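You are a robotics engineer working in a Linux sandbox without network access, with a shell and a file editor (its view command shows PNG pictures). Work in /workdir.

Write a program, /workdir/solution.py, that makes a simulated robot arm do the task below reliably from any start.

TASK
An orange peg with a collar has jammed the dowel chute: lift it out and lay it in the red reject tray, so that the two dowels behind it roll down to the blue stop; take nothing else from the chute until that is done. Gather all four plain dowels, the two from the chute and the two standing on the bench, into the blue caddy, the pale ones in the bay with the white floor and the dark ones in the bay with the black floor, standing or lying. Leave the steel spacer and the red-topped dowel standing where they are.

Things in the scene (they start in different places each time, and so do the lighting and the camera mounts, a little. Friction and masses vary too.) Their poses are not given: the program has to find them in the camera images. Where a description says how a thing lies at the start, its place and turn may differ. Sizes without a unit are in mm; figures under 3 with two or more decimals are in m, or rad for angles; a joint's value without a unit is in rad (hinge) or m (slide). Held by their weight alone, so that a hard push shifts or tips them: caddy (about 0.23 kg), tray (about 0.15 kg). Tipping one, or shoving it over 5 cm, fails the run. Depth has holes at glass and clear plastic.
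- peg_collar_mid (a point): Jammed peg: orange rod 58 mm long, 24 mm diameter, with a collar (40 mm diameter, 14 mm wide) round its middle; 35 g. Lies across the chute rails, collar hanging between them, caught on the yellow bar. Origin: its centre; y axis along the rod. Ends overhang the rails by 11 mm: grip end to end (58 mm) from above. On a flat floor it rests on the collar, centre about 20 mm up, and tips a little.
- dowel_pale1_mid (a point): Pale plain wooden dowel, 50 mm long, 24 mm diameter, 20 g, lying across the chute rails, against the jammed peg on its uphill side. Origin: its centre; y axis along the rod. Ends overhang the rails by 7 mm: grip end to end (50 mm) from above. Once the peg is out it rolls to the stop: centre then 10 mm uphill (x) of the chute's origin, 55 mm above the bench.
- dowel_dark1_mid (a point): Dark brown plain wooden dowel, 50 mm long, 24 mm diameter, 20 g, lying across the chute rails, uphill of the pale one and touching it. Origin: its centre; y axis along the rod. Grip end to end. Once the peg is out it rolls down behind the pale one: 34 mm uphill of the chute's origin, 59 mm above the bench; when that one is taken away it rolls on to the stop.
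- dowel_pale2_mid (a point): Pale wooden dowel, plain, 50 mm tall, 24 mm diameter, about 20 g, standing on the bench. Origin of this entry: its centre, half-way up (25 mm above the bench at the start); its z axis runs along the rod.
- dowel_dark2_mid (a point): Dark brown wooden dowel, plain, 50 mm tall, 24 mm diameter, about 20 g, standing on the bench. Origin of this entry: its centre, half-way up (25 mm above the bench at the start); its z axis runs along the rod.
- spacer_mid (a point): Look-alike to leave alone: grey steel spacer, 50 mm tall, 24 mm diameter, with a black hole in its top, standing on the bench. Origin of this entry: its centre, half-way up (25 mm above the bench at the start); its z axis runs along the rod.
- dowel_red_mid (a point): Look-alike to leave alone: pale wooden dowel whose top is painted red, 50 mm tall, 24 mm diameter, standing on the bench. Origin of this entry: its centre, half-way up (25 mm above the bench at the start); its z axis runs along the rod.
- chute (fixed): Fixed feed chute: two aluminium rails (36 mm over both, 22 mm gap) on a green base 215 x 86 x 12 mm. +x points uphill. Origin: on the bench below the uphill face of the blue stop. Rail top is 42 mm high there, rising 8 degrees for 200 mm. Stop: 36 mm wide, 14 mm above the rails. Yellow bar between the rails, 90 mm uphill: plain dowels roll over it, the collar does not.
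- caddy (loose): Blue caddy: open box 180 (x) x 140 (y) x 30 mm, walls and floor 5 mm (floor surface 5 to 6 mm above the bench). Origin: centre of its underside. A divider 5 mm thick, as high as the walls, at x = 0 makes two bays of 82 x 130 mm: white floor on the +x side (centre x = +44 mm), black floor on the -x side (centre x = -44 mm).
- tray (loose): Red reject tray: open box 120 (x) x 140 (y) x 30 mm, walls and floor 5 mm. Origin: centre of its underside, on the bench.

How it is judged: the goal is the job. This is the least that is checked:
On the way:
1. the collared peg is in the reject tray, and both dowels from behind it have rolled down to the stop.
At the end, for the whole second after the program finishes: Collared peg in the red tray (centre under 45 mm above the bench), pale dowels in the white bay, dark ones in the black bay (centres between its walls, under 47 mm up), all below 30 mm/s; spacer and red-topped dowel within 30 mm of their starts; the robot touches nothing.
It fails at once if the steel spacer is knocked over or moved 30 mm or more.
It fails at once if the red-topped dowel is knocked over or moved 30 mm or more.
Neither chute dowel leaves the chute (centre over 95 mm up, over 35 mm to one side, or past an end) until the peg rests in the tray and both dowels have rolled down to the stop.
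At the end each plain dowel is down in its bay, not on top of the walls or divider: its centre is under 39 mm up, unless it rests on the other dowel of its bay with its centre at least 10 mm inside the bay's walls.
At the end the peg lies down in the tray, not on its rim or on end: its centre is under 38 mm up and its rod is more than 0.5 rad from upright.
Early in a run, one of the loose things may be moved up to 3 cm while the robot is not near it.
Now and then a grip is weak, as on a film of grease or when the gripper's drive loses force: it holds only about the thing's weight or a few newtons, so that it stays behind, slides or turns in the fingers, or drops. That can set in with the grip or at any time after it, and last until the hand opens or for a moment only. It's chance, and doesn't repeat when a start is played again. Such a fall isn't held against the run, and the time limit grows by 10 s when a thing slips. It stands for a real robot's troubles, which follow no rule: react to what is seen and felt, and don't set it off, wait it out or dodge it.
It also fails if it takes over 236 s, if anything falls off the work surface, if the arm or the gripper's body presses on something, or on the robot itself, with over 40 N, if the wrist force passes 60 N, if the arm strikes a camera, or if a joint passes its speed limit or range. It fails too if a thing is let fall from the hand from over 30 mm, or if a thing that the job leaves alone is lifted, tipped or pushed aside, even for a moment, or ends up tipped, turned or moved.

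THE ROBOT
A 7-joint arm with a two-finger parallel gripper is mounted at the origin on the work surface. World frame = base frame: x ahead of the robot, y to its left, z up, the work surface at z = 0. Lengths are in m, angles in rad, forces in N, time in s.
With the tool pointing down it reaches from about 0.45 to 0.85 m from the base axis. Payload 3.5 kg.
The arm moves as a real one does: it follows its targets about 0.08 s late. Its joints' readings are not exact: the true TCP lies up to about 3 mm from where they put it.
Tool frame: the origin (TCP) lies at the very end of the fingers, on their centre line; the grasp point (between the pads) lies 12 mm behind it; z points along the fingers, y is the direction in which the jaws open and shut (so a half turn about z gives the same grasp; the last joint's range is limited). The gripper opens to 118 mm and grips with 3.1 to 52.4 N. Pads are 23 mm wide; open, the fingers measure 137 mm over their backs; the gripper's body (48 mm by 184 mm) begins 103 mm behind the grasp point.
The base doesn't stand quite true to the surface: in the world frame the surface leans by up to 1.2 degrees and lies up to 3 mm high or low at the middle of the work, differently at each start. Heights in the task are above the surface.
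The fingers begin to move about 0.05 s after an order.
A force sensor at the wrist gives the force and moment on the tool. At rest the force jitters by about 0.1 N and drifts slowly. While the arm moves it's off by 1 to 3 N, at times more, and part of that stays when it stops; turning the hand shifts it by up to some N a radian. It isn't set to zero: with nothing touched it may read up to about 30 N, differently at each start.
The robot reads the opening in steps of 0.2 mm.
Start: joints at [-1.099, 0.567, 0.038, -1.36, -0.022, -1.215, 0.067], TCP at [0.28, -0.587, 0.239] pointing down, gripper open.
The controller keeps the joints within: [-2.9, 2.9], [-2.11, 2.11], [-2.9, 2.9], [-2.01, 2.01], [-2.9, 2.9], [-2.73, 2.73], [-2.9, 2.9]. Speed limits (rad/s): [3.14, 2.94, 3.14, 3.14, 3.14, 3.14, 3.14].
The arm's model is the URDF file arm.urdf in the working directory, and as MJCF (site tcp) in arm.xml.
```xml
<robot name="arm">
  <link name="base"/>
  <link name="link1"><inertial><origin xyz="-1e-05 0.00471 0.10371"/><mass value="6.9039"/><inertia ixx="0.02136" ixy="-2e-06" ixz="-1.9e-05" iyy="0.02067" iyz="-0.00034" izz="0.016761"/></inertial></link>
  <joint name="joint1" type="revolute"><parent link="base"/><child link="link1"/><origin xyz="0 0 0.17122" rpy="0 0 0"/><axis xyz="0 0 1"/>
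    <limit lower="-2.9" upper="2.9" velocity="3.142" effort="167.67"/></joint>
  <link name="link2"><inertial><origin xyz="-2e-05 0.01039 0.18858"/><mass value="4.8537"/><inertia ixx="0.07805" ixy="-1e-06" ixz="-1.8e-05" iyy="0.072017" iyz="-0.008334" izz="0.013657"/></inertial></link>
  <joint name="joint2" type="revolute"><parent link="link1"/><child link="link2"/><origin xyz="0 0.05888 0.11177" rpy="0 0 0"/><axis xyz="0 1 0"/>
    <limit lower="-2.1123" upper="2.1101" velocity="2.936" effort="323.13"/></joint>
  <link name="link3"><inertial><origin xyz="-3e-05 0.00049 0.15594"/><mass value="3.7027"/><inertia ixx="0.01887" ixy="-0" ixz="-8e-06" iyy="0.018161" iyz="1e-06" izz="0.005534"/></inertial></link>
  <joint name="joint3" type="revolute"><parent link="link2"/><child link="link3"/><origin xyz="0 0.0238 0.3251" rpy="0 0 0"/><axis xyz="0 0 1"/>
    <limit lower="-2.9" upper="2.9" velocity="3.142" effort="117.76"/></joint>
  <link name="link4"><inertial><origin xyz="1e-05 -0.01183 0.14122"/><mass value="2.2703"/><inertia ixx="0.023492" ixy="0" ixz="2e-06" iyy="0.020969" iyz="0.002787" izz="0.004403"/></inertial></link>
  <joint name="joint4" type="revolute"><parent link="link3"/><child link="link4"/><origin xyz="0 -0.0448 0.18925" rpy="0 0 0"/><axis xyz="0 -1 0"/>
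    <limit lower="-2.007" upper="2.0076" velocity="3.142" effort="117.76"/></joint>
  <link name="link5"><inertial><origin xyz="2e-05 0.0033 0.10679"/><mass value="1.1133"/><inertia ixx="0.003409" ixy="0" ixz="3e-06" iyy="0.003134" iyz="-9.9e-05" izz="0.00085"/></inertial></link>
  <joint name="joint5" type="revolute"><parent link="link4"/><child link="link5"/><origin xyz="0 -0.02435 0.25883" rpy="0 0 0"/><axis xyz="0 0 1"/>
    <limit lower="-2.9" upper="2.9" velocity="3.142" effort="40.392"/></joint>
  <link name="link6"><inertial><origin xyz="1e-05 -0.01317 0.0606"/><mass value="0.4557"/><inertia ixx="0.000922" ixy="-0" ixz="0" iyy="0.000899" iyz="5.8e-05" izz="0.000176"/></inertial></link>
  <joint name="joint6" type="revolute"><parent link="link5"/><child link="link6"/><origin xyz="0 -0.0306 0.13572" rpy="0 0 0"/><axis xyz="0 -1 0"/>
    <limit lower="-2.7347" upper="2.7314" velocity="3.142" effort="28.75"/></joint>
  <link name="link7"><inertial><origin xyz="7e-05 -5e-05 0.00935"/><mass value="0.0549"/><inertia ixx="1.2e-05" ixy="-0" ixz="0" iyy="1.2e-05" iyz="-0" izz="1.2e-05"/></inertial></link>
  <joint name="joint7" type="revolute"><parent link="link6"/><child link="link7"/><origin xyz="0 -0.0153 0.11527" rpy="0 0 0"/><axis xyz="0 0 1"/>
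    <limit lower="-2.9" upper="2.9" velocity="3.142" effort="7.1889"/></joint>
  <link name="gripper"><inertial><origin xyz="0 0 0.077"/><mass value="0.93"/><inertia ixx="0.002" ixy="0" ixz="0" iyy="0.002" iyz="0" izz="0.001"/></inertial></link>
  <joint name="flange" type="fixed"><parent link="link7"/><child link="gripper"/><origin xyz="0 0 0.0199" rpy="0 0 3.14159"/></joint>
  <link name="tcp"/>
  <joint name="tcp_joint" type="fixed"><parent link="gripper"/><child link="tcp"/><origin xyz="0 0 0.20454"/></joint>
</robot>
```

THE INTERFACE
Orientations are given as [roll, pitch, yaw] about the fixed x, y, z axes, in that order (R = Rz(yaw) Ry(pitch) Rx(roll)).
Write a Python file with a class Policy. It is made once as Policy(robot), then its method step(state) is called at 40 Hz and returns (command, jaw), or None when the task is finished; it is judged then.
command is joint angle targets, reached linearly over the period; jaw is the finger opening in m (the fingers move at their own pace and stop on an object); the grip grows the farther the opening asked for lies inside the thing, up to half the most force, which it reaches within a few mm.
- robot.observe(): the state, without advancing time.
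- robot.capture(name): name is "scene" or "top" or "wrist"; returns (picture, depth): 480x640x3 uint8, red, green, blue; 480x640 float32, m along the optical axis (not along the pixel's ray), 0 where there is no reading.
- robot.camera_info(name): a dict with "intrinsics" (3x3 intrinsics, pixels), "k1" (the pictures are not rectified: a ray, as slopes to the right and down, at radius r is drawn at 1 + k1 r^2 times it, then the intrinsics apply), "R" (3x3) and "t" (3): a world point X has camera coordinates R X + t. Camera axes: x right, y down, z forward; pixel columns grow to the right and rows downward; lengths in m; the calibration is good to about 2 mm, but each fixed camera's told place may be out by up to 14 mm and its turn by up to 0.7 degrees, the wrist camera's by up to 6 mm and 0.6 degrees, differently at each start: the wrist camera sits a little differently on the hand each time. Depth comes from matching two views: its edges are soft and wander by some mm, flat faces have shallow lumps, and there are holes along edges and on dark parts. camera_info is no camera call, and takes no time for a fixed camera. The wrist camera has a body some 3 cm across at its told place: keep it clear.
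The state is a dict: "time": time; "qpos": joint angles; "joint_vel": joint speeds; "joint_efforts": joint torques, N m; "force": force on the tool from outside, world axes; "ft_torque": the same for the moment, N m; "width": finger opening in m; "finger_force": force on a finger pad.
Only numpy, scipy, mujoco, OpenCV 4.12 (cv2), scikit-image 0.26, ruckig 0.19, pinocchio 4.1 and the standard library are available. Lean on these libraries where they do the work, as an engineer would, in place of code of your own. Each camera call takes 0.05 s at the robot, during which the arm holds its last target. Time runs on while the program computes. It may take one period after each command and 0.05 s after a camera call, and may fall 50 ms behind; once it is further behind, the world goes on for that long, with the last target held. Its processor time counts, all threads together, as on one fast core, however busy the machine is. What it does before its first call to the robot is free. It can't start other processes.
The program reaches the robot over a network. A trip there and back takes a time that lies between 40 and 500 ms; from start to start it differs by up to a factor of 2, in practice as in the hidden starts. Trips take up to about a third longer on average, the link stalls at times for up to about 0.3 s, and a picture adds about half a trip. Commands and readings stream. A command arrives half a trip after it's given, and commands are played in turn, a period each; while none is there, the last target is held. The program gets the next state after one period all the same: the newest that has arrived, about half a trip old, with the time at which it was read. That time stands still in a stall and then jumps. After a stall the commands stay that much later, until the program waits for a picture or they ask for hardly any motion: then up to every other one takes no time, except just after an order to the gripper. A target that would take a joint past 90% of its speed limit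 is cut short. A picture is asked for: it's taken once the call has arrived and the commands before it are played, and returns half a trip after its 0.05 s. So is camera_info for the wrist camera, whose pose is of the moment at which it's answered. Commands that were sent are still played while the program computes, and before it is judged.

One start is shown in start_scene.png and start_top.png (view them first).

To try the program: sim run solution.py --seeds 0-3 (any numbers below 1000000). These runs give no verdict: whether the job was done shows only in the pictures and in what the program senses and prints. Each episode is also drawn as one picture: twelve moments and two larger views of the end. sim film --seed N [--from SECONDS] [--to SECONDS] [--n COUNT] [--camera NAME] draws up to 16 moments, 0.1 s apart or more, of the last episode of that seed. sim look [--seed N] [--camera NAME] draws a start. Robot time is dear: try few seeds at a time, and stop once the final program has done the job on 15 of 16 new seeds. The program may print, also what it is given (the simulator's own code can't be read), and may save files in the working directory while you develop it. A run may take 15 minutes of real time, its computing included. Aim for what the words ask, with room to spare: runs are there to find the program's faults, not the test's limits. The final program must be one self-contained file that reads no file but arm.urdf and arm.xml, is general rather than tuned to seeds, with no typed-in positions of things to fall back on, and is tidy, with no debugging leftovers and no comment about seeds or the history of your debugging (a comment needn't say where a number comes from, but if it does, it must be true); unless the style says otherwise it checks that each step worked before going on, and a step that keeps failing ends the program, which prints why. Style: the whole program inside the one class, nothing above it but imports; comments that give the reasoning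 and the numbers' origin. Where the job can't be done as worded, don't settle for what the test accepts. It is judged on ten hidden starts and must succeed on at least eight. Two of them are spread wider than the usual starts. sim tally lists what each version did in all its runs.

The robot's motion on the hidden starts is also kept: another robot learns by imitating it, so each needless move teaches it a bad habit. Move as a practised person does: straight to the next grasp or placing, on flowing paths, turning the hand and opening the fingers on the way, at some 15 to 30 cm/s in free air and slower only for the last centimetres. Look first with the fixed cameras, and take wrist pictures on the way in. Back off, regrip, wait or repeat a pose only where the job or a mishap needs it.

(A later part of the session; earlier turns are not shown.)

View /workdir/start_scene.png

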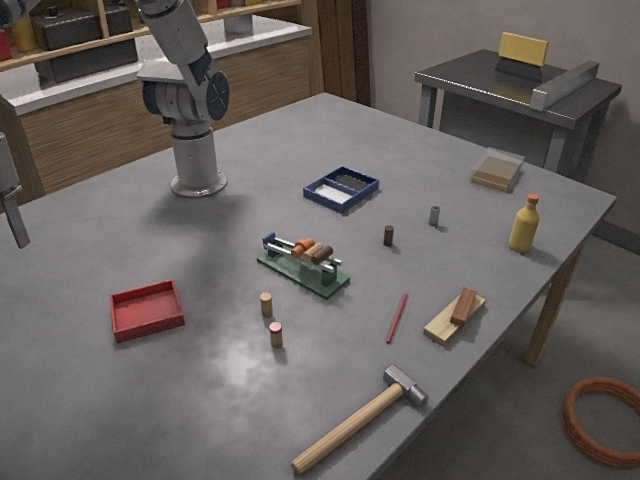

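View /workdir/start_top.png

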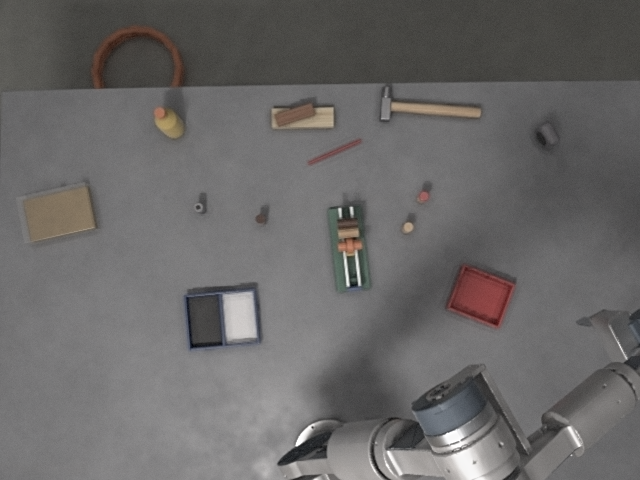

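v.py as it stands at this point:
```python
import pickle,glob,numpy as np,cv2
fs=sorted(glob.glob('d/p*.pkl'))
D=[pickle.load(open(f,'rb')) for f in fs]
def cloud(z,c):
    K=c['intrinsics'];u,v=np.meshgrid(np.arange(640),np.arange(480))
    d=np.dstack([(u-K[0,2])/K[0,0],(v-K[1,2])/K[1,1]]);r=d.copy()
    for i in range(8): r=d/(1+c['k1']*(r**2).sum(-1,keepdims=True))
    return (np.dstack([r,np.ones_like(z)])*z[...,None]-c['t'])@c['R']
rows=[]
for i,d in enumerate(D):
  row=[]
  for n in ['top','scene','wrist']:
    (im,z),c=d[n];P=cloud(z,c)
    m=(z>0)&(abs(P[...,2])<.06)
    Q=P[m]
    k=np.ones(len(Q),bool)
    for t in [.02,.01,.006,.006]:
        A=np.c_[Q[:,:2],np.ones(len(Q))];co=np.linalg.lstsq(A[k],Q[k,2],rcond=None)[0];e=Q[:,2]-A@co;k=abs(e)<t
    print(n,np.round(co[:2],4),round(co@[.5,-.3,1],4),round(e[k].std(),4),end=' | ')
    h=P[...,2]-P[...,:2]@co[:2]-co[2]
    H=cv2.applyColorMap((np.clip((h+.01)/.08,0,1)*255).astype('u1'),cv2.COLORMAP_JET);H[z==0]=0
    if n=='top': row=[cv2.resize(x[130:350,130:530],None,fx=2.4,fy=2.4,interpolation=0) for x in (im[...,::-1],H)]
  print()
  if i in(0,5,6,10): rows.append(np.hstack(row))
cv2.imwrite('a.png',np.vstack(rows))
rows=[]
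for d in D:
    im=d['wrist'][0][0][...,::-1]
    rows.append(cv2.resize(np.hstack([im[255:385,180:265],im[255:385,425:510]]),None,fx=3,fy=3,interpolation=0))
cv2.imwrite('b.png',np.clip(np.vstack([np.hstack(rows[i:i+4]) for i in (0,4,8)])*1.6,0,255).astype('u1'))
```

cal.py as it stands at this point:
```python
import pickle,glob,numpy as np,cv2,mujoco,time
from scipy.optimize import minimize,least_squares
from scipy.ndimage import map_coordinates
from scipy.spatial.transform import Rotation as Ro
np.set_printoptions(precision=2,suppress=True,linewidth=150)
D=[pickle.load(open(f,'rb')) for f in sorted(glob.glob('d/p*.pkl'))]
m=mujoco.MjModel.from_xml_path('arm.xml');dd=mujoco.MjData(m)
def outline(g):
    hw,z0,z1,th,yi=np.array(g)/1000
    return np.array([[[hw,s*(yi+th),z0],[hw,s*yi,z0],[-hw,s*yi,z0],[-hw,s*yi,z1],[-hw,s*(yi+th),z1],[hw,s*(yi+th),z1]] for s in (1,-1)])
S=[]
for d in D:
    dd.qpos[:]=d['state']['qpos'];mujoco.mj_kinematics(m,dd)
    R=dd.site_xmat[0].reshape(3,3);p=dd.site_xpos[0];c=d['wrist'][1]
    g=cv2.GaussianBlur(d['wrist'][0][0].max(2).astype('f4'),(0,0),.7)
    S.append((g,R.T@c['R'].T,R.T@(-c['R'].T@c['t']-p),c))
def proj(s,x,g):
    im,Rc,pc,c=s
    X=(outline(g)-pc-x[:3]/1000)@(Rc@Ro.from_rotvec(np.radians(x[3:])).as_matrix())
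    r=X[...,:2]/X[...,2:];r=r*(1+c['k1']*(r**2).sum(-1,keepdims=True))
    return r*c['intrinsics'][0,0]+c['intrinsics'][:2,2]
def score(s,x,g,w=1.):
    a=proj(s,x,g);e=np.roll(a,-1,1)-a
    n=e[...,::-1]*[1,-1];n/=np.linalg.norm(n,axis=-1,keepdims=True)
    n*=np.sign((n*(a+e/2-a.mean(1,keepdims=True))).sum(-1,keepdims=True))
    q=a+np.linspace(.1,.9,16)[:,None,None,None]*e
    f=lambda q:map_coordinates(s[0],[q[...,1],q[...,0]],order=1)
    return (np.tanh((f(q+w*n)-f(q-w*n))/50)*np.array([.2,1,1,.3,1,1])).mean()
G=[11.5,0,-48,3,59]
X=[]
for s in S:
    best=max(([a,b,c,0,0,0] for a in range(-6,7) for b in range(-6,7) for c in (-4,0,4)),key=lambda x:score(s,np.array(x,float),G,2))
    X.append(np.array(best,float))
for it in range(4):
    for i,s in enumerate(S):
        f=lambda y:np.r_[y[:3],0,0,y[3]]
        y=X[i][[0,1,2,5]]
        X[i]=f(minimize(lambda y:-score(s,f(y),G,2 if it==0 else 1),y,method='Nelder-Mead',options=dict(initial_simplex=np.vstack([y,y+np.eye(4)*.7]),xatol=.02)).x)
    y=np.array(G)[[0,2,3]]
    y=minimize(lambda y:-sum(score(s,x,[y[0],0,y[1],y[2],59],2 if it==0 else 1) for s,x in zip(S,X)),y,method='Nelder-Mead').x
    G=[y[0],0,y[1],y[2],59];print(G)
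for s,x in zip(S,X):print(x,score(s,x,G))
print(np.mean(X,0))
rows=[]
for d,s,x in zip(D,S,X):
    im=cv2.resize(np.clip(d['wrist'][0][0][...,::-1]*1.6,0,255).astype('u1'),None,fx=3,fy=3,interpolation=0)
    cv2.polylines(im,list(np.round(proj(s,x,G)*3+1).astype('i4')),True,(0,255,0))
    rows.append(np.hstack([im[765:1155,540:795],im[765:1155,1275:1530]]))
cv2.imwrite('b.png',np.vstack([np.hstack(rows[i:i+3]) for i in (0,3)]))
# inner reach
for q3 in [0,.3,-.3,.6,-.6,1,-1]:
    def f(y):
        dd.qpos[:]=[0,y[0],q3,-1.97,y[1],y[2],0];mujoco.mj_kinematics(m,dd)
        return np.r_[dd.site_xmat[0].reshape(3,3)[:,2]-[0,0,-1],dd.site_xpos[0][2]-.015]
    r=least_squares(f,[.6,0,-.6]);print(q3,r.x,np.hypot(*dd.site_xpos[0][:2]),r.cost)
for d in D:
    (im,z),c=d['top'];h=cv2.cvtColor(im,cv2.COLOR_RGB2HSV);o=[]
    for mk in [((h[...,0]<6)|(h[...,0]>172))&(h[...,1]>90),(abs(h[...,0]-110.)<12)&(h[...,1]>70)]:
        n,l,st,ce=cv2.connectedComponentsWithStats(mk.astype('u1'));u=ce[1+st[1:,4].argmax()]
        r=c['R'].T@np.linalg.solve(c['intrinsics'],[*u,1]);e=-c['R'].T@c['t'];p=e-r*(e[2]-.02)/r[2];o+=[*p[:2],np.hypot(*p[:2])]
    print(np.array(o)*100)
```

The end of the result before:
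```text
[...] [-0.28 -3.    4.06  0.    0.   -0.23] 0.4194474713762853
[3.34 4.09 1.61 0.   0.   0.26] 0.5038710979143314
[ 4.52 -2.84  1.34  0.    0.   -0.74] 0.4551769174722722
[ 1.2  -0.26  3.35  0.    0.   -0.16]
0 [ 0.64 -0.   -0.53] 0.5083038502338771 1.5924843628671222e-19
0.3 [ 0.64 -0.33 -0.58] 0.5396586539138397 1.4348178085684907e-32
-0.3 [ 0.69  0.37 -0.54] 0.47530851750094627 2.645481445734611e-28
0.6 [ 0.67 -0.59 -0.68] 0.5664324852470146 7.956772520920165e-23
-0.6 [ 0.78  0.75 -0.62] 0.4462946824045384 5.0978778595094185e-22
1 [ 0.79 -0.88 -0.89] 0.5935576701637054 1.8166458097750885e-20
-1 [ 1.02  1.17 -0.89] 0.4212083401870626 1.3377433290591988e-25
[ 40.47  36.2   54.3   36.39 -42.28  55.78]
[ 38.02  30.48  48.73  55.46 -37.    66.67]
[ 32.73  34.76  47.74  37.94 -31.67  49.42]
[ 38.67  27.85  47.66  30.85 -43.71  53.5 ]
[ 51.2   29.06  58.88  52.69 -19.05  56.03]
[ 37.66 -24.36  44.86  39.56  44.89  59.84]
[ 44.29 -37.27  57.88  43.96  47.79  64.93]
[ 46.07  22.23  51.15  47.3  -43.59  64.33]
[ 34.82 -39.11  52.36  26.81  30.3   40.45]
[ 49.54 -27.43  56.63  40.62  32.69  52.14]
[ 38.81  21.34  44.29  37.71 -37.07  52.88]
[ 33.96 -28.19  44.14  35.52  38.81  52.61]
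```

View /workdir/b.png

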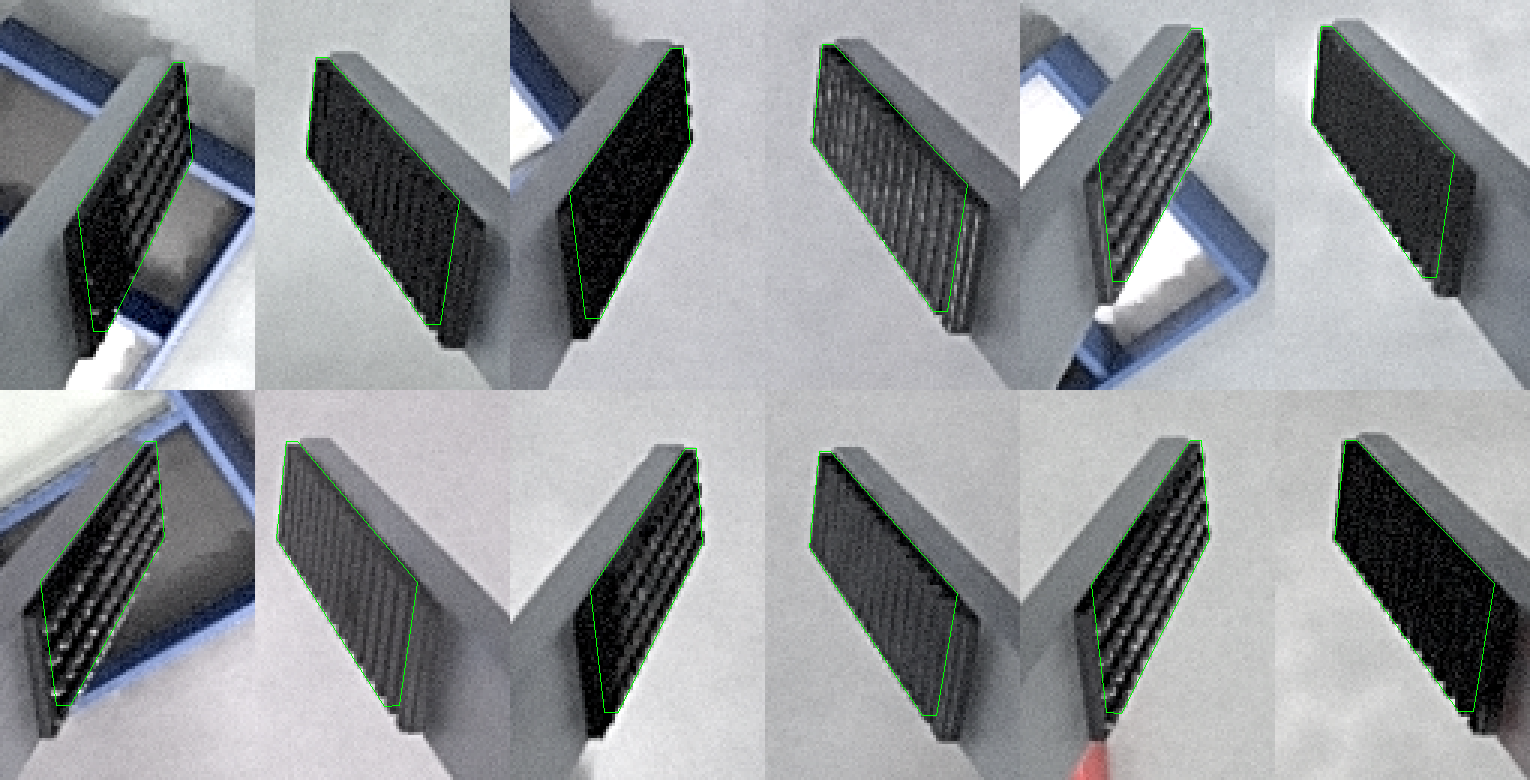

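```bash
cd /workdir; python3 - <<'E'
s=open('cal.py').read()
s=s[:s.index('# inner reach')].replace('G=[11.5,0,-48,3,59]','G=[10.8,-1,-61,3,59]')
s=s.replace("""    y=np.array(G)[[0,2,3]]
""","    y=np.array(G)[[0,2,3]]\n").replace('[y[0],0,y[1],y[2],59]','[y[0],-1,y[1],y[2],59]')
s+='''
# depth on the fingers' front faces, told against corrected mount
for d,s,x in zip(D,S,X):
    (im,z),c=d['wrist'];K=c['intrinsics'];u,v=np.meshgrid(np.arange(640),np.arange(480))
    e=np.dstack([(u-K[0,2])/K[0,0],(v-K[1,2])/K[1,1]]);r=e.copy()
    for i in range(8): r=e/(1+c['k1']*(r**2).sum(-1,keepdims=True))
    P=((np.dstack([r,np.ones_like(z)])*z[...,None])[z>0]@s[1].T+s[2])*1000+x[:3]
    f=(abs(P[:,1])>63)&(abs(P[:,1])<67)&(P[:,2]<-10)&(P[:,2]>-70)
    g=(abs(P[:,0])<6)&(P[:,2]<-10)&(P[:,2]>-50)
    b=(abs(P[:,1])<30)&(P[:,2]<-125)
    print(np.array([np.median(P[f,0]),np.median(P[g&(P[:,1]>0),1]),np.median(P[g&(P[:,1]<0),1]),np.median(P[b,0])]),np.array([np.percentile(abs(P[(abs(P[:,2]-zz)<3)&(abs(P[:,0])<15),1]),97) for zz in (-10,-30,-50,-70,-90)]))
'''
open('cal.py','w').write(s)
E
python3 cal.py
```

View /workdir/b.png

```text
[np.float64(9.932298594258427), -1, np.float64(-61.6179866068129), np.float64(2.88571484134331), 59]
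[np.float64(9.953607162195219), -1, np.float64(-61.69769327081637), np.float64(2.750916260438608), 59]
[np.float64(9.961561878221287), -1, np.float64(-61.742256239750475), np.float64(2.668299246626069), 59]
[np.float64(9.970519116096005), -1, np.float64(-61.76308708733259), np.float64(2.6136283486774), 59]
[ 3.42 -1.81  3.32  0.    0.    0.27] 0.4983750396873801
[-0.09 -0.37  4.08  0.    0.    0.06] 0.5446607644980153
[-0.94 -0.2  -2.83  0.    0.    0.24] 0.519668854912743
[2.19 3.82 2.93 0.   0.   0.02] 0.4235016734785555
[ 4.45 -1.77  0.99  0.    0.   -0.57] 0.5623648707289248
[ 0.33 -2.    5.99  0.    0.    0.11] 0.5538085342540096
[-3.99 -2.03 -0.89  0.    0.   -0.36] 0.5720365496041874
[0.44 1.24 3.12 0.   0.   0.1 ] 0.5178898000934472
[ 1.61  1.17  2.94  0.    0.   -0.57] 0.5776091405656189
[-0.07 -2.96  3.28  0.    0.   -0.16] 0.49930367887330546
[ 3.3   3.42 -1.    0.    0.   -0.1 ] 0.4980002697300734
[ 4.62 -2.81 -0.05  0.    0.   -0.62] 0.5505713366670534
[ 1.27 -0.36  1.82  0.    0.   -0.13]
[ 10.65  59.65 -58.64  22.42] [70.47 73.64 70.55 72.42 70.66]
[ 10.66  59.6  -59.06  22.5 ] [73.32 70.18 70.69 71.71 71.25]
[ 11.25  59.14 -58.5   22.99] [69.16 73.89 70.2  69.15 71.98]
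[ 10.5   59.31 -59.02  22.2 ] [72.66 69.58 68.59 71.59 71.75]
[ 10.5   58.57 -59.86  22.06] [69.94 71.44 70.58 70.9  70.89]
[ 10.91  59.07 -59.11  22.59] [68.74 74.89 71.   70.1  71.44]
[ 10.71  58.85 -59.22  22.39] [72.48 73.31 69.92 73.41 72.52]
[ 10.63  59.48 -59.22  22.67] [71.53 69.61 72.27 72.81 70.29]
[ 10.83  58.57 -59.49  22.4 ] [68.02 70.37 71.42 71.96 71.74]
[ 10.57  58.96 -59.21  21.64] [72.33 70.85 72.65 72.6  71.17]
[ 10.32  59.12 -58.87  21.99] [74.78 73.96 71.43 73.83 71.09]
[ 10.05  58.62 -59.93  21.9 ] [70.16 71.17 70.95 70.98 70.1 ]
```

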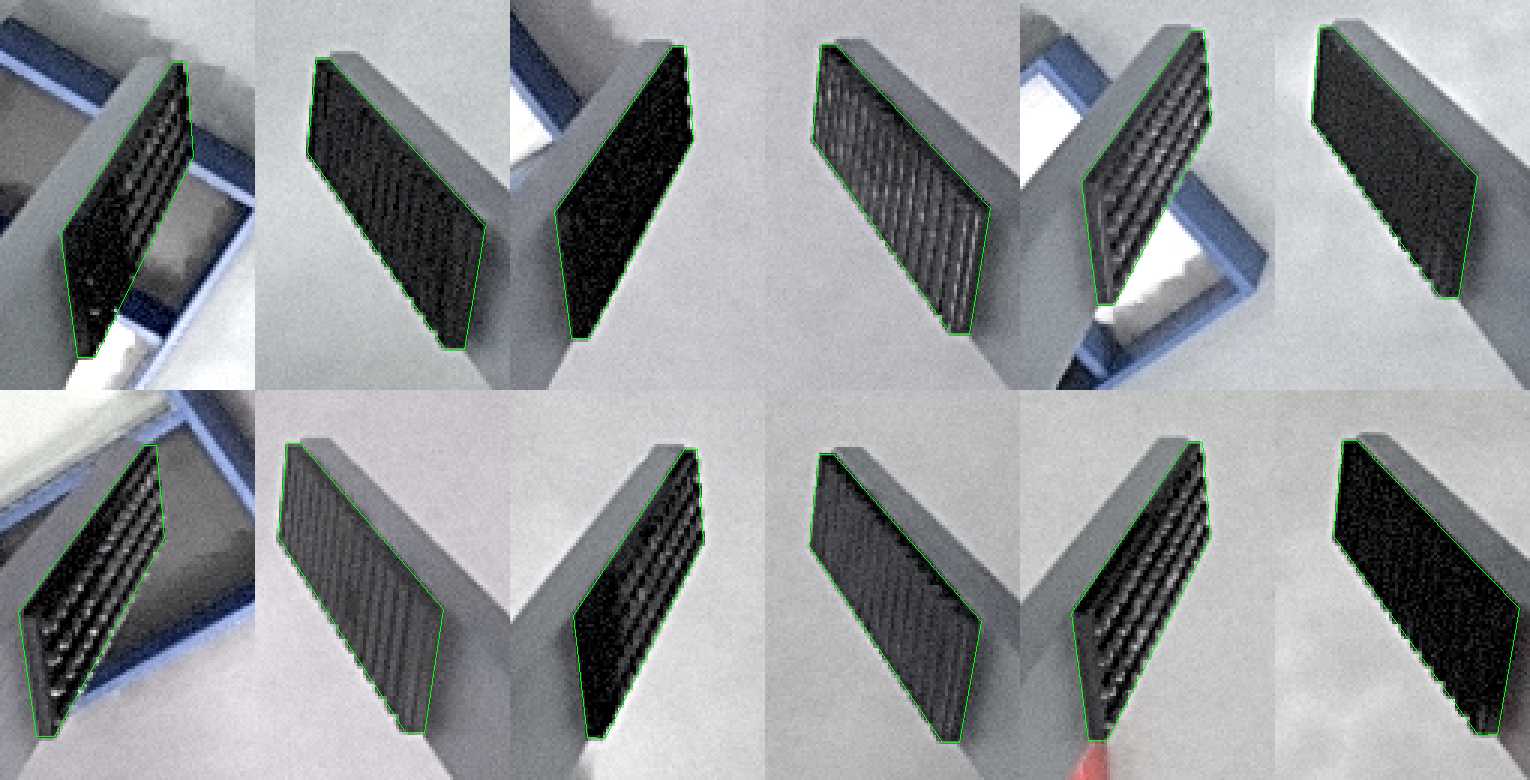

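```bash
cd /workdir; cat > p_head.py <<'E'
import itertools
from types import SimpleNamespace

import cv2
import mujoco
import numpy as np
import ruckig
from scipy.ndimage import map_coordinates
from scipy.optimize import least_squares, minimize
from scipy.spatial.transform import Rotation


class Policy:
    PERIOD = 0.025
    FINGER = 0.0095
    PAD_HALF = 0.0115
    TRAVEL = 0.135
    BOX = {"tray": (0.120, 0.140), "caddy": (0.180, 0.140)}
    RIM = 0.030
    class Failure(Exception):
        pass

    def __init__(self, robot):
        cv2.setNumThreads(1)
        self.robot = robot
        self.model = mujoco.MjModel.from_xml_path("arm.xml")
        self.data = mujoco.MjData(self.model)
        self.state = robot.observe()
        self.q = np.array(self.state["qpos"])
        self.jaw = self.state["width"]
        p, R = self.tool(self.q)
        self.pose = np.r_[p, np.arctan2(R[1, 0], R[0, 0])]
        self.cameras = {}
        self.script = self.job()

    def step(self, state):
        self.state = state
        try:
            next(self.script)
        except StopIteration:
            return None
        return self.q.copy(), self.jaw

    def tool(self, q):
        self.data.qpos[:] = q
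        mujoco.mj_kinematics(self.model, self.data)
        return self.data.site_xpos[0].copy(), self.data.site_xmat[0].reshape(3, 3).copy()

    @staticmethod
    def attitude(pose):
        x, y, _, yaw = pose
        reach = np.hypot(x, y)
        lean = (max(0.43 - reach, 0) - max(reach - 0.84, 0)) / 0.30
        c, s = np.cos(yaw), np.sin(yaw)
        tilt = cv2.Rodrigues(np.array([-y, x, 0]) * lean / reach)[0]
        return tilt @ np.array([[c, s, 0], [s, -c, 0], [0, 0, -1]])

    def joints(self, pose, q):
        q, goal = q.copy(), self.attitude(pose)
        q[2] = np.interp(np.hypot(*pose[:2]), [0.43, 0.64], [-0.95, 0.038])
        free, jac = [0, 1, 3, 4, 5, 6], np.zeros((6, 7))
        for _ in range(20):
            p, R = self.tool(q)
            error = np.r_[pose[:3] - p, cv2.Rodrigues(goal @ R.T)[0].ravel()]
            if np.abs(error).max() < 2e-5:
                break
            mujoco.mj_comPos(self.model, self.data)
            mujoco.mj_jacSite(self.model, self.data, jac[:3], jac[3:], 0)
            J = jac[:, free]
            q[free] += np.clip(np.linalg.solve(J.T @ J + 1e-5 * np.eye(6), J.T @ error), -0.2, 0.2)
            q = np.clip(q, self.model.jnt_range[:, 0] + 0.02, self.model.jnt_range[:, 1] - 0.02)
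        return q

    def go(self,goal,v=.28):
        a=self.pose.copy();goal=np.array(goal,float);T=max(np.linalg.norm((goal-a)[:3])/v*1.6,abs(goal-a)[3],.5);n=int(T*40)
        for i in range(1,n+1):
            s=i/n;self.pose=a+(goal-a)*s**3*(10-15*s+6*s*s);self.q=self.joints(self.pose,self.q);yield

    def camera(self, name):
        if name not in self.cameras:
            info = self.robot.camera_info(name)
            K, k1 = info["intrinsics"], info["k1"]
            u, v = np.meshgrid(np.float32((np.arange(640) - K[0, 2]) / K[0, 0]),
                               np.float32((np.arange(480) - K[1, 2]) / K[1, 1]))
            drawn, scale = u * u + v * v, np.ones_like(u)
            for _ in range(5):
                scale = 1 / (1 + np.float32(k1) * drawn * scale * scale)
            axes, eye = info["R"].T, -info["R"].T @ info["t"]
            if name == "wrist":
                p, R = self.tool(self.q)
                axes, eye = R.T @ axes, R.T @ (eye - p)
            self.cameras[name] = SimpleNamespace(
                K=K, k1=k1, axes=axes, eye=eye, rays=np.dstack([u * scale, v * scale, np.ones_like(u)]))
        return self.cameras[name]

    def job(self):
        import pickle,time
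        L=[]
        def cap(n,tag):
            im,z=self.robot.capture(n);c=self.camera(n);st=self.robot.observe()
            L.append(dict(name=n,tag=tag,im=im,z=z,state=st,q=self.q.copy()))
            A,e=c.axes,c.eye
            if n=='wrist':
                p,R=self.tool(st['qpos']);A,e=R@A,R@e+p
                print(tag,np.round((p-self.pose[:3])*1000,2),np.round(self.q,2))
            return im,c.rays@A.T*z[...,None]+e,z
        infos={n:self.robot.camera_info(n) for n in('top','scene','wrist')}
        im,P,z=cap('top','top');cap('wrist','start')
        h=cv2.cvtColor(im,cv2.COLOR_RGB2HSV).astype(int)
        def big(mk):
            n,l,st,ce=cv2.connectedComponentsWithStats(cv2.dilate(mk.astype('u1'),np.ones((5,5))));return np.median(P[(l==1+st[1:,4].argmax())&(z>0)],0)
        T=[('tray',big(((h[...,0]<6)|(h[...,0]>172))&(h[...,1]>90))),('caddy',big((abs(h[...,0]-110.)<12)&(h[...,1]>70))),('chute',big((abs(h[...,0]-70.)<18)&(h[...,1]>50)))]
        zz=np.where(z>0,P[...,2],0).astype('f4');hh=zz-cv2.blur(np.clip(zz,-.03,.03),(41,41))
        n,l,st,ce=cv2.connectedComponentsWithStats((hh>.025).astype('u1'))
        for i in range(1,n):
            if 25<st[i,4]<140:
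                p=P[l==i].mean(0)
                if .5<p[0]<.8 and abs(p[1])<.45 and min(np.linalg.norm(p-t[1]) for t in T[:2])>.12 and hh[l==i].max()>.04:T.append(('cyl',p))
        T.sort(key=lambda t:np.arctan2(t[1][1],t[1][0]))
        for tag,p in T:
            self.jaw=.078 if tag=='chute' else .05
            yield from self.go([p[0],p[1],.135,0 if tag=='chute' else np.arctan2(p[1],p[0])]);cap('wrist',tag)
        self.jaw=.05
        yield from self.go([.15,.6,.135,1.3]);cap('wrist','bench')
        yield from self.go([.15,.6,.025,1.3]);cap('wrist','bench2')
        for i in range(20):yield
        f0=self.state['force'].copy();log=[]
        while self.pose[2]>-.02:
            self.pose[2]-=.0001;self.q=self.joints(self.pose,self.q);yield
            f=self.state['force'][2]-f0[2];log.append((self.tool(self.state['qpos'])[0][2]*1000,self.pose[2]*1000,f))
            if f>3:break
        for i in range(20):yield
        log.append((self.tool(self.state['qpos'])[0][2]*1000,self.pose[2]*1000,self.state['force'][2]-f0[2]))
        print(np.round(log[-6:],2))
        yield from self.go([.15,.6,.05,1.3])
        self.jaw=.1;w=[]
        for i in range(30):yield;w.append(round(self.state['width']*1000))
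        print(w)
        pickle.dump(dict(infos=infos,L=L,touch=log[-2][0]),open('/workdir/d/h%d.pkl'%time.time_ns(),'wb'))
E
sim run p_head.py --seeds 5-8
cat > v.py <<'E'
import pickle,glob,numpy as np,cv2
D=[pickle.load(open(f,'rb')) for f in sorted(glob.glob('d/h*.pkl'))]
im=[l['im'][60:420,120:520,::-1] for d in D for l in d['L'] if l['tag'] in('chute','cyl','caddy')]
while len(im)%5: im.append(im[0]*0)
cv2.imwrite('a.png',np.vstack([np.hstack(im[i:i+5]) for i in range(0,len(im),5)]))
E
python3 v.py
```

View /workdir/a.png

```text
seed 5: ran (24.42 s)
  peaks (forces smoothed over 0.04 s; joint_speed as a share of its limit): {'wrist_N': 21.05, 'joint_speed': 0.43}
  printed:
    start [ 0.02 -0.05  0.74] [-1.1   0.57  0.04 -1.36 -0.02 -1.22  0.07]
    tray [ 0.19 -0.19  0.67] [-0.5   0.61 -0.23 -1.63  0.16 -0.92 -0.08]
    cyl [ 0.42  2.1  -1.47] [-0.44  0.69  0.04 -1.43 -0.03 -1.03  0.07]
    cyl [ 0.71 -0.47  1.64] [-0.33  0.63 -0.01 -1.54  0.   -0.97  0.05]
    chute [ 0.06 -0.36  0.11] [ 0.61  0.62 -0.55 -1.75  0.4  -0.89 -0.12]
    cyl [-1.14 -0.45 -2.14] [ 0.35  0.67  0.04 -1.46 -0.03 -1.01  0.07]
    cyl [-0.54  1.68  1.07] [ 0.46  0.68  0.04 -1.45 -0.03 -1.02  0.07]
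    caddy [ 0.56 -0.28 -0.48] [ 0.91  0.61 -0.3  -1.65  0.21 -0.91 -0.13]
    bench [ 0.04 -0.21  0.1 ] [ 1.42  0.63 -0.06 -1.56  0.05 -0.96  0.04]
    bench2 [ 0.04  0.13 -1.61] [ 1.42  0.77 -0.06 -1.63  0.07 -0.74  0.02]
    [[12.01 10.4   0.2 ]
     [12.01 10.3   0.2 ]
     [11.91 10.2   0.08]
     [11.82 10.1   1.56]
     [11.78 10.    4.32]
     [11.65 10.   20.85]]
    [50, 50, 50, 50, 50, 50, 50, 50, 50, 50, 50, 50, 50, 50, 50, 52, 54, 58, 63, 68, 73, 77, 81, 92, 95, 97, 98, 99, 99, 100]
seed 6: stopped at 1.03 s: the program stopped with an error, or used up its computing time (1.03 s)
  peaks (forces smoothed over 0.04 s; joint_speed as a share of its limit): {'wrist_N': 0.11, 'joint_speed': 0.0}
  printed:
    Traceback (most recent call last):
      File "/workdir/p_head.py", line 39, in step
        next(self.script)
        ~~~~^^^^^^^^^^^^^
      File "/workdir/p_head.py", line 112, in job
        T=[('tray',big(((h[...,0]<6)|(h[...,0]>172))&(h[...,1]>90))),('caddy',big((abs(h[...,0]-110.)<12)&(h[...,1]>70))),('chute',big((abs(h[...,0]-70.)<18)&(h[...,1]>50)))]
                                                                                                                                   ~~~^^^^^^^^^^^^^^^^^^^^^^^^^^^^^^^^^^^^^^
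      File "/workdir/p_head.py", line 111, in big
        n,l,st,ce=cv2.connectedComponentsWithStats(cv2.dilate(mk.astype('u1'),np.ones((5,5))));return np.median(P[(l==1+st[1:,4].argmax())&(z>0)],0)
                                                                                                                        ~~~~~~~~~~~~~~~^^
    ValueError: attempt to get argmax of an empty sequence
    start [ 0.02 -0.04  0.73] [-1.1   0.57  0.04 -1.36 -0.02 -1.22  0.07]
seed 7: stopped at 1.29 s: the program stopped with an error, or used up its computing time (1.29 s)
  peaks (forces smoothed over 0.04 s; joint_speed as a share of its limit): {'wrist_N': 0.1, 'joint_speed': 0.0}
  printed:
    Traceback (most recent call last):
      File "/workdir/p_head.py", line 39, in step
        next(self.script)
        ~~~~^^^^^^^^^^^^^
      File "/workdir/p_head.py", line 112, in job
        T=[('tray',big(((h[...,0]<6)|(h[...,0]>172))&(h[...,1]>90))),('caddy',big((abs(h[...,0]-110.)<12)&(h[...,1]>70))),('chute',big((abs(h[...,0]-70.)<18)&(h[...,1]>50)))]
                                                                                                                                   ~~~^^^^^^^^^^^^^^^^^^^^^^^^^^^^^^^^^^^^^^
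      File "/workdir/p_head.py", line 111, in big
        n,l,st,ce=cv2.connectedComponentsWithStats(cv2.dilate(mk.astype('u1'),np.ones((5,5))));return np.median(P[(l==1+st[1:,4].argmax())&(z>0)],0)
                                                                                                                        ~~~~~~~~~~~~~~~^^
    ValueError: attempt to get argmax of an empty sequence
    start [ 0.02 -0.05  0.73] [-1.1   0.57  0.04 -1.36 -0.02 -1.22  0.07]
seed 8: ran (26.66 s)
  peaks (forces smoothed over 0.04 s; joint_speed as a share of its limit): {'wrist_N': 21.58, 'joint_speed': 0.43}
  printed:
    start [ 0.02 -0.04  0.74] [-1.1   0.57  0.04 -1.36 -0.02 -1.22  0.07]
    tray [ 0.1  -0.92  0.81] [-0.45  0.62 -0.5  -1.73  0.37 -0.89 -0.26]
    cyl [ 0.54  1.1  -0.07] [-0.42  0.72  0.04 -1.37 -0.03 -1.06  0.07]
    cyl [-0.13  0.49 -1.53] [-0.33  0.78  0.04 -1.24 -0.03 -1.12  0.06]
    chute [ 0.17 -0.18  0.47] [ 0.54  0.62 -0.51 -1.73  0.37 -0.89 -0.13]
    cyl [-1.28 -0.94 -2.39] [ 0.32  0.68  0.04 -1.45 -0.03 -1.02  0.07]
    cyl [-0.83  2.05  0.9 ] [ 0.47  0.7   0.04 -1.4  -0.03 -1.04  0.07]
    caddy [0.75 0.19 0.24] [ 1.46  0.68 -0.88 -1.87  0.66 -0.91 -0.55]
    bench [-0.72 -0.09  0.35] [ 1.42  0.63 -0.06 -1.56  0.05 -0.96  0.04]
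    bench2 [ 0.43  0.6  -1.04] [ 1.42  0.77 -0.06 -1.63  0.07 -0.74  0.02]
    [[ 3.55  1.8   0.06]
     [ 3.45  1.7   0.42]
     [ 3.35  1.6   0.8 ]
     [ 3.32  1.5   2.83]
     [ 3.3   1.4   4.48]
     [ 3.15  1.4  21.46]]
    [50, 50, 50, 50, 50, 50, 50, 50, 50, 50, 50, 50, 50, 52, 54, 55, 59, 70, 75, 81, 86, 90, 93, 97, 98, 99, 99, 99, 100, 100]
seed 5 drawn, picture: /workdir/pics/film_16_5.png
seed 8 drawn, picture: /workdir/pics/film_16_8.png
4 run
```

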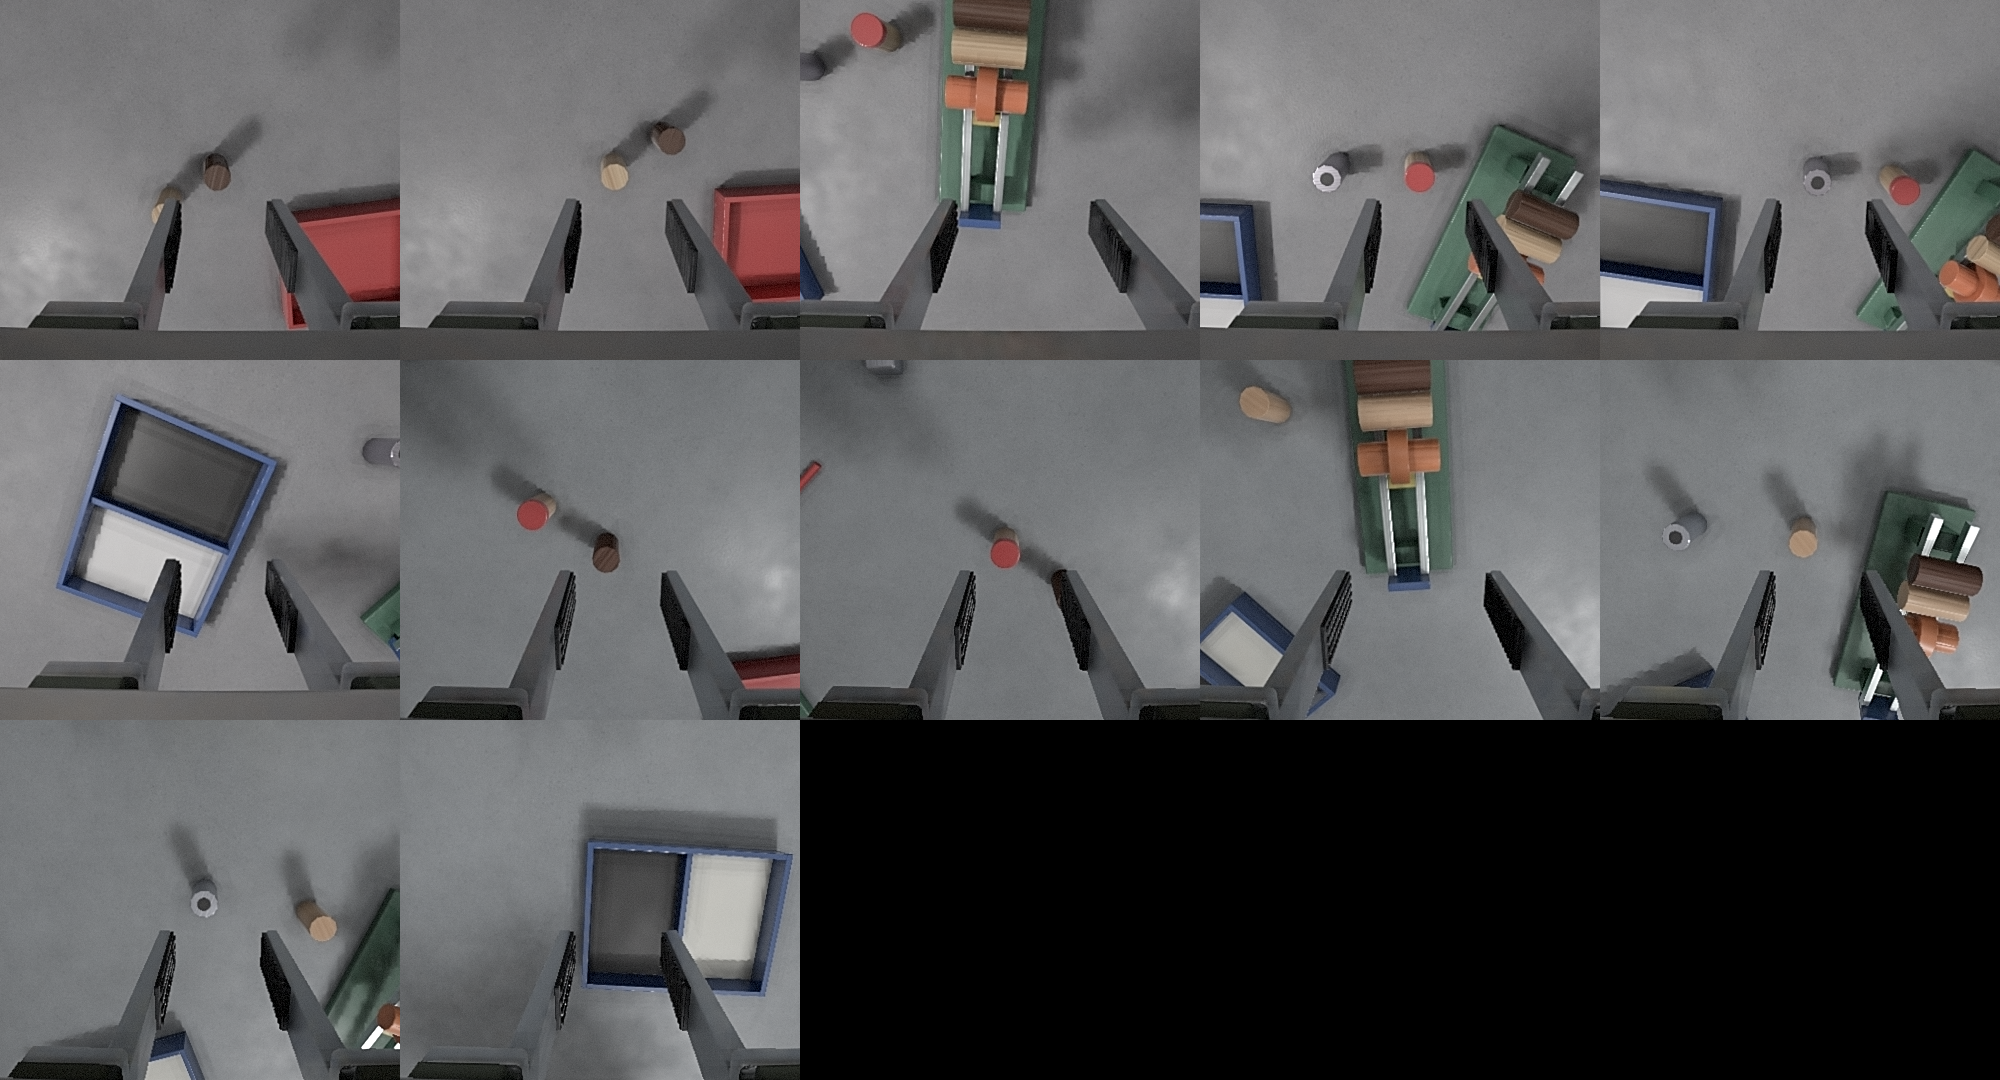

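```bash
cd /workdir; cat > v.py <<'E'
import pickle,glob,numpy as np,cv2
np.set_printoptions(precision=2,suppress=True,linewidth=170)
def hsv(im,top=False):
    g=np.median(im[100:340:4,100:540:4].reshape(-1,3),0)
    h=cv2.cvtColor(cv2.GaussianBlur(im.astype('f4'),(3,3),.7)/g.astype('f4'),cv2.COLOR_RGB2HSV);h[...,0]=(h[...,0]+60)%360-60
    return h
D=[pickle.load(open(f,'rb')) for f in sorted(glob.glob('d/h*.pkl'))]
W=[hsv(l['im'])[:380] for d in D for l in d['L'] if l['tag'] in('chute','cyl','caddy')]
T=[hsv(pickle.load(open(f,'rb'))['top'][0][0])[170:330,130:520] for f in sorted(glob.glob('d/p*.pkl'))]
out=[]
for S in (W,T):
    X=np.vstack([s.reshape(-1,3) for s in S]);row=[]
    for (i,j,r,k) in [(0,1,[[-60,300],[0,1]],0),(0,1,[[-20,60],[0,1]],0),(0,2,[[-20,60],[0,2]],.2)]:
        Y=X[X[:,1]>k]
        H=np.log1p(np.histogram2d(Y[:,i],Y[:,j],[120,100],r)[0]).T
        I=cv2.resize(cv2.applyColorMap(np.clip(H*40,0,255).astype('u1'),cv2.COLORMAP_JET),(640,500),interpolation=0)
        for t in np.linspace(*r[0],9)[:-1]: cv2.putText(I,'|%d'%t,(int((t-r[0][0])/(r[0][1]-r[0][0])*640),490),0,.5,(255,255,255))
        for t in np.linspace(*r[1],11)[1:-1]: cv2.putText(I,'_%.1f'%t,(0,int(t/r[1][1]*500)),0,.5,(255,255,255))
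        row.append(I)
    out.append(np.hstack(row))
row=[]
for d in D:
    l=[l for l in d['L'] if l['tag']=='chute'][0];h=hsv(l['im']);s=np.s_[40:200,240:400]
    cm=lambda a,lo,hi:cv2.applyColorMap((np.clip((a[s]-lo)/(hi-lo),0,1)*255).astype('u1'),cv2.COLORMAP_JET)
    out.append(cv2.resize(np.hstack([l['im'][s][...,::-1],cm(h[...,0],0,50),cm(h[...,1],0,.8),cm(h[...,2],0,2),cm(l['z'],.22,.28)]),(1920,384),interpolation=0))
cv2.imwrite('a.png',np.vstack(out))
E
python3 v.py
```

View /workdir/a.png

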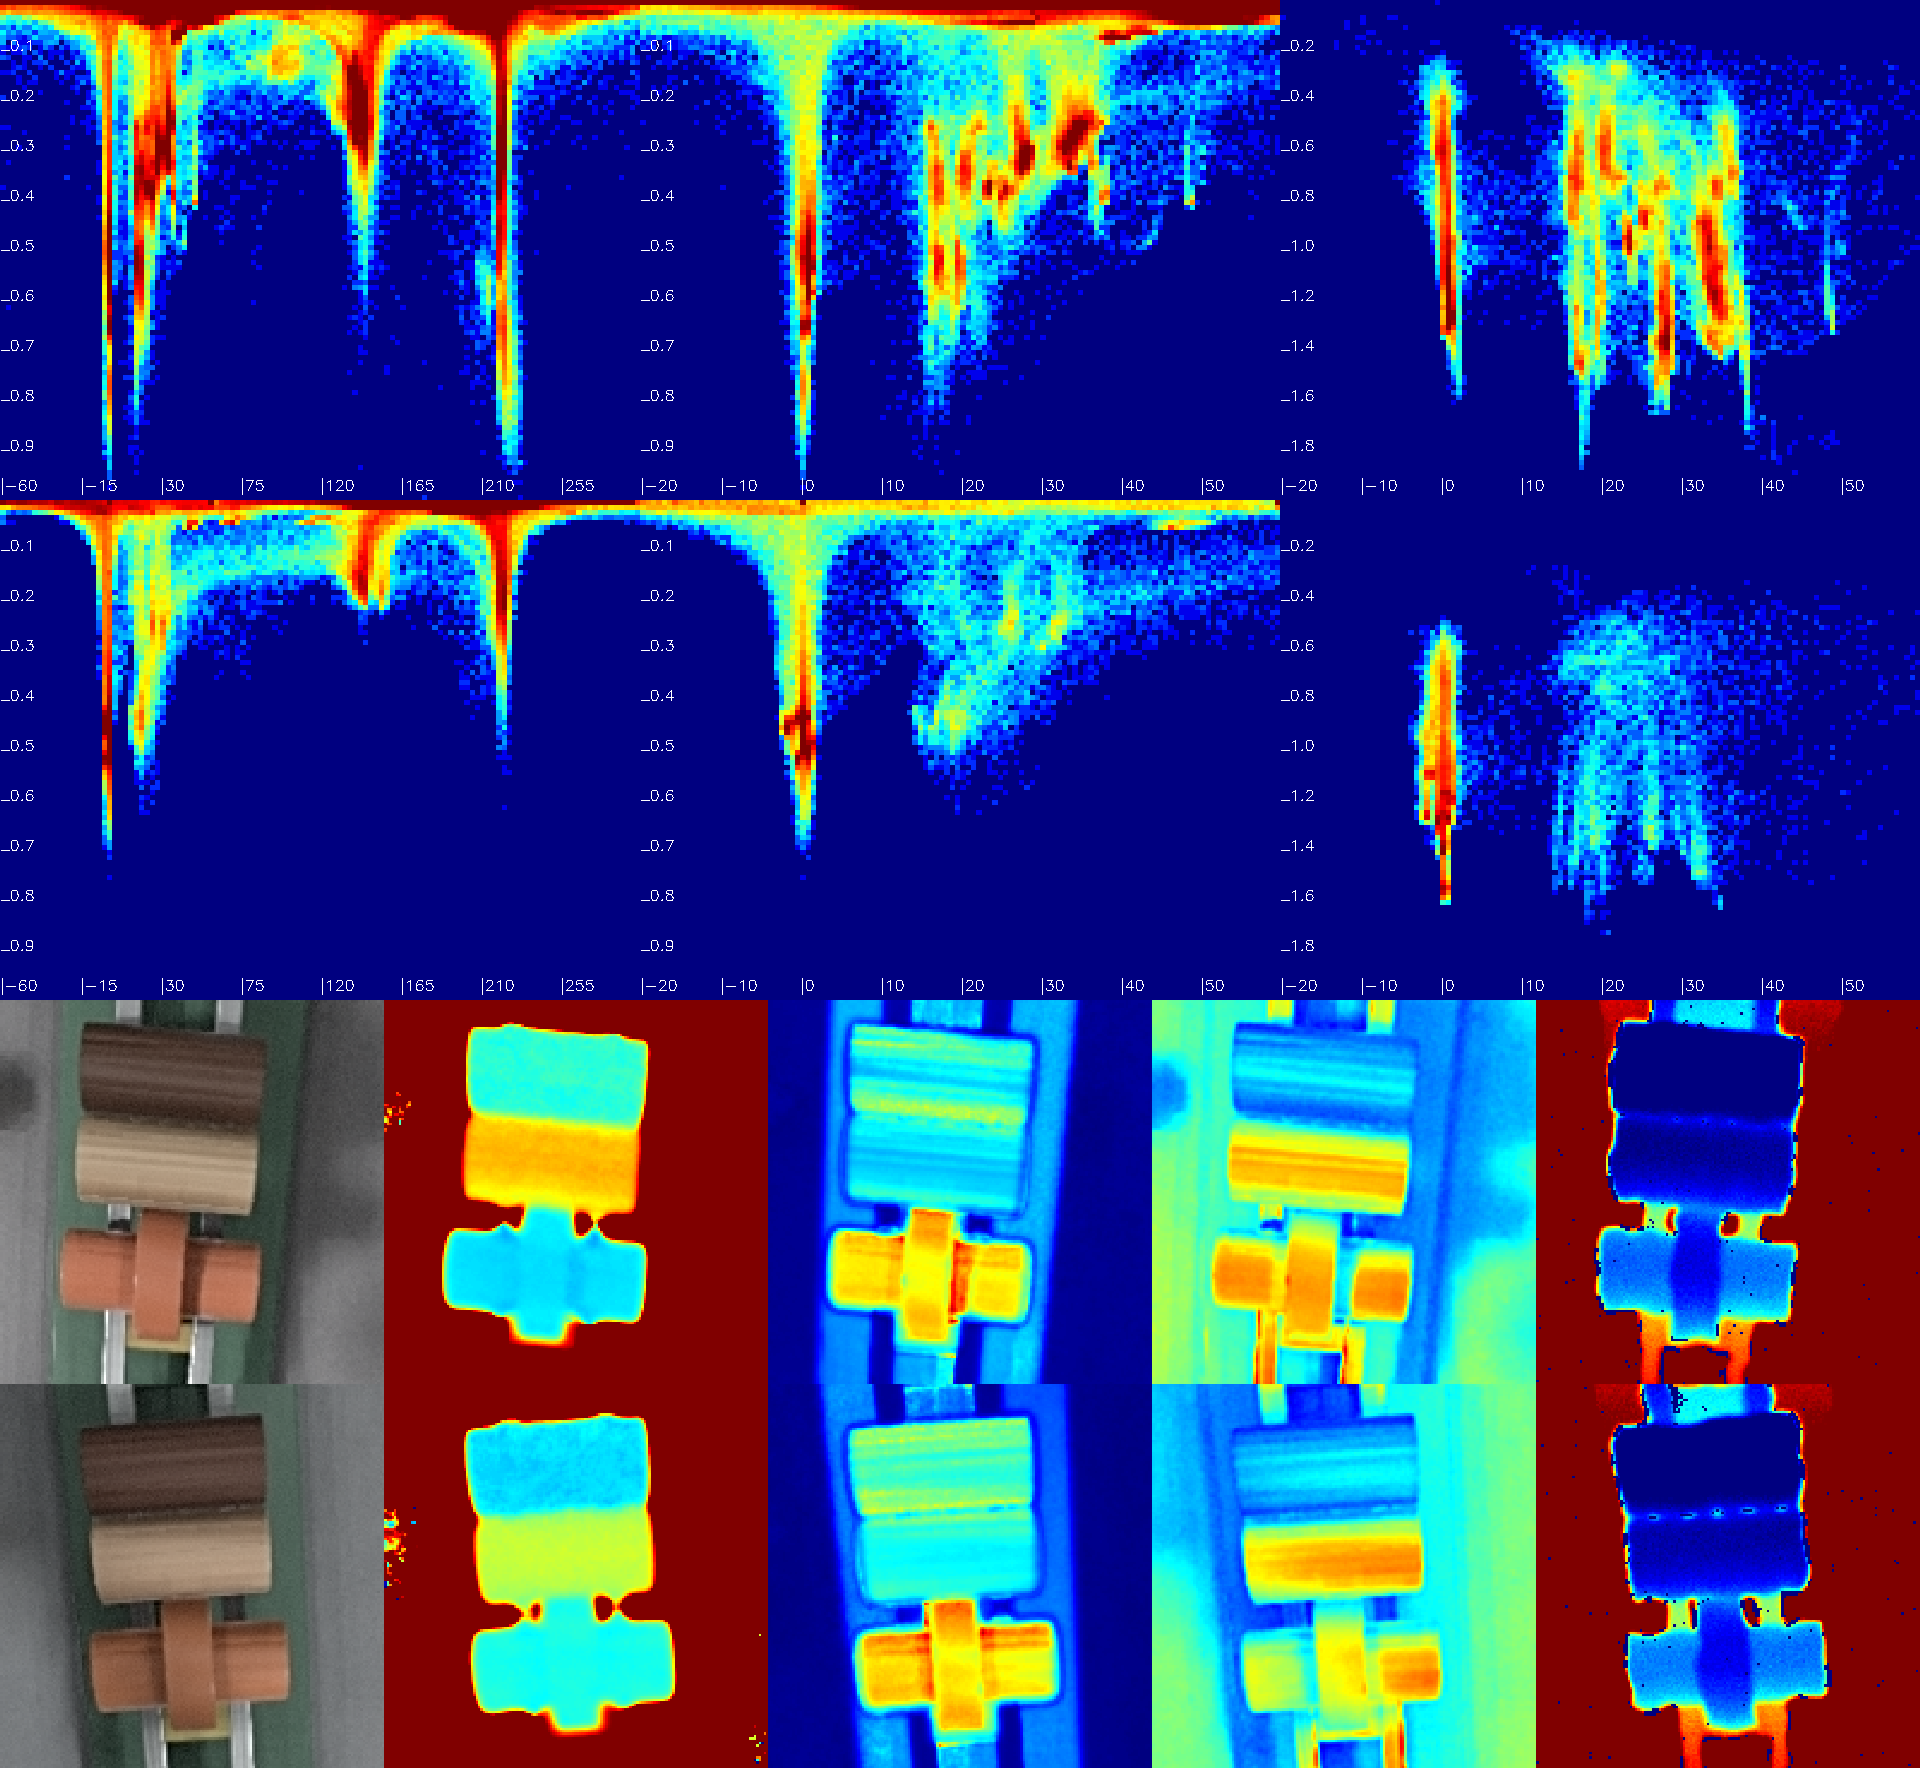

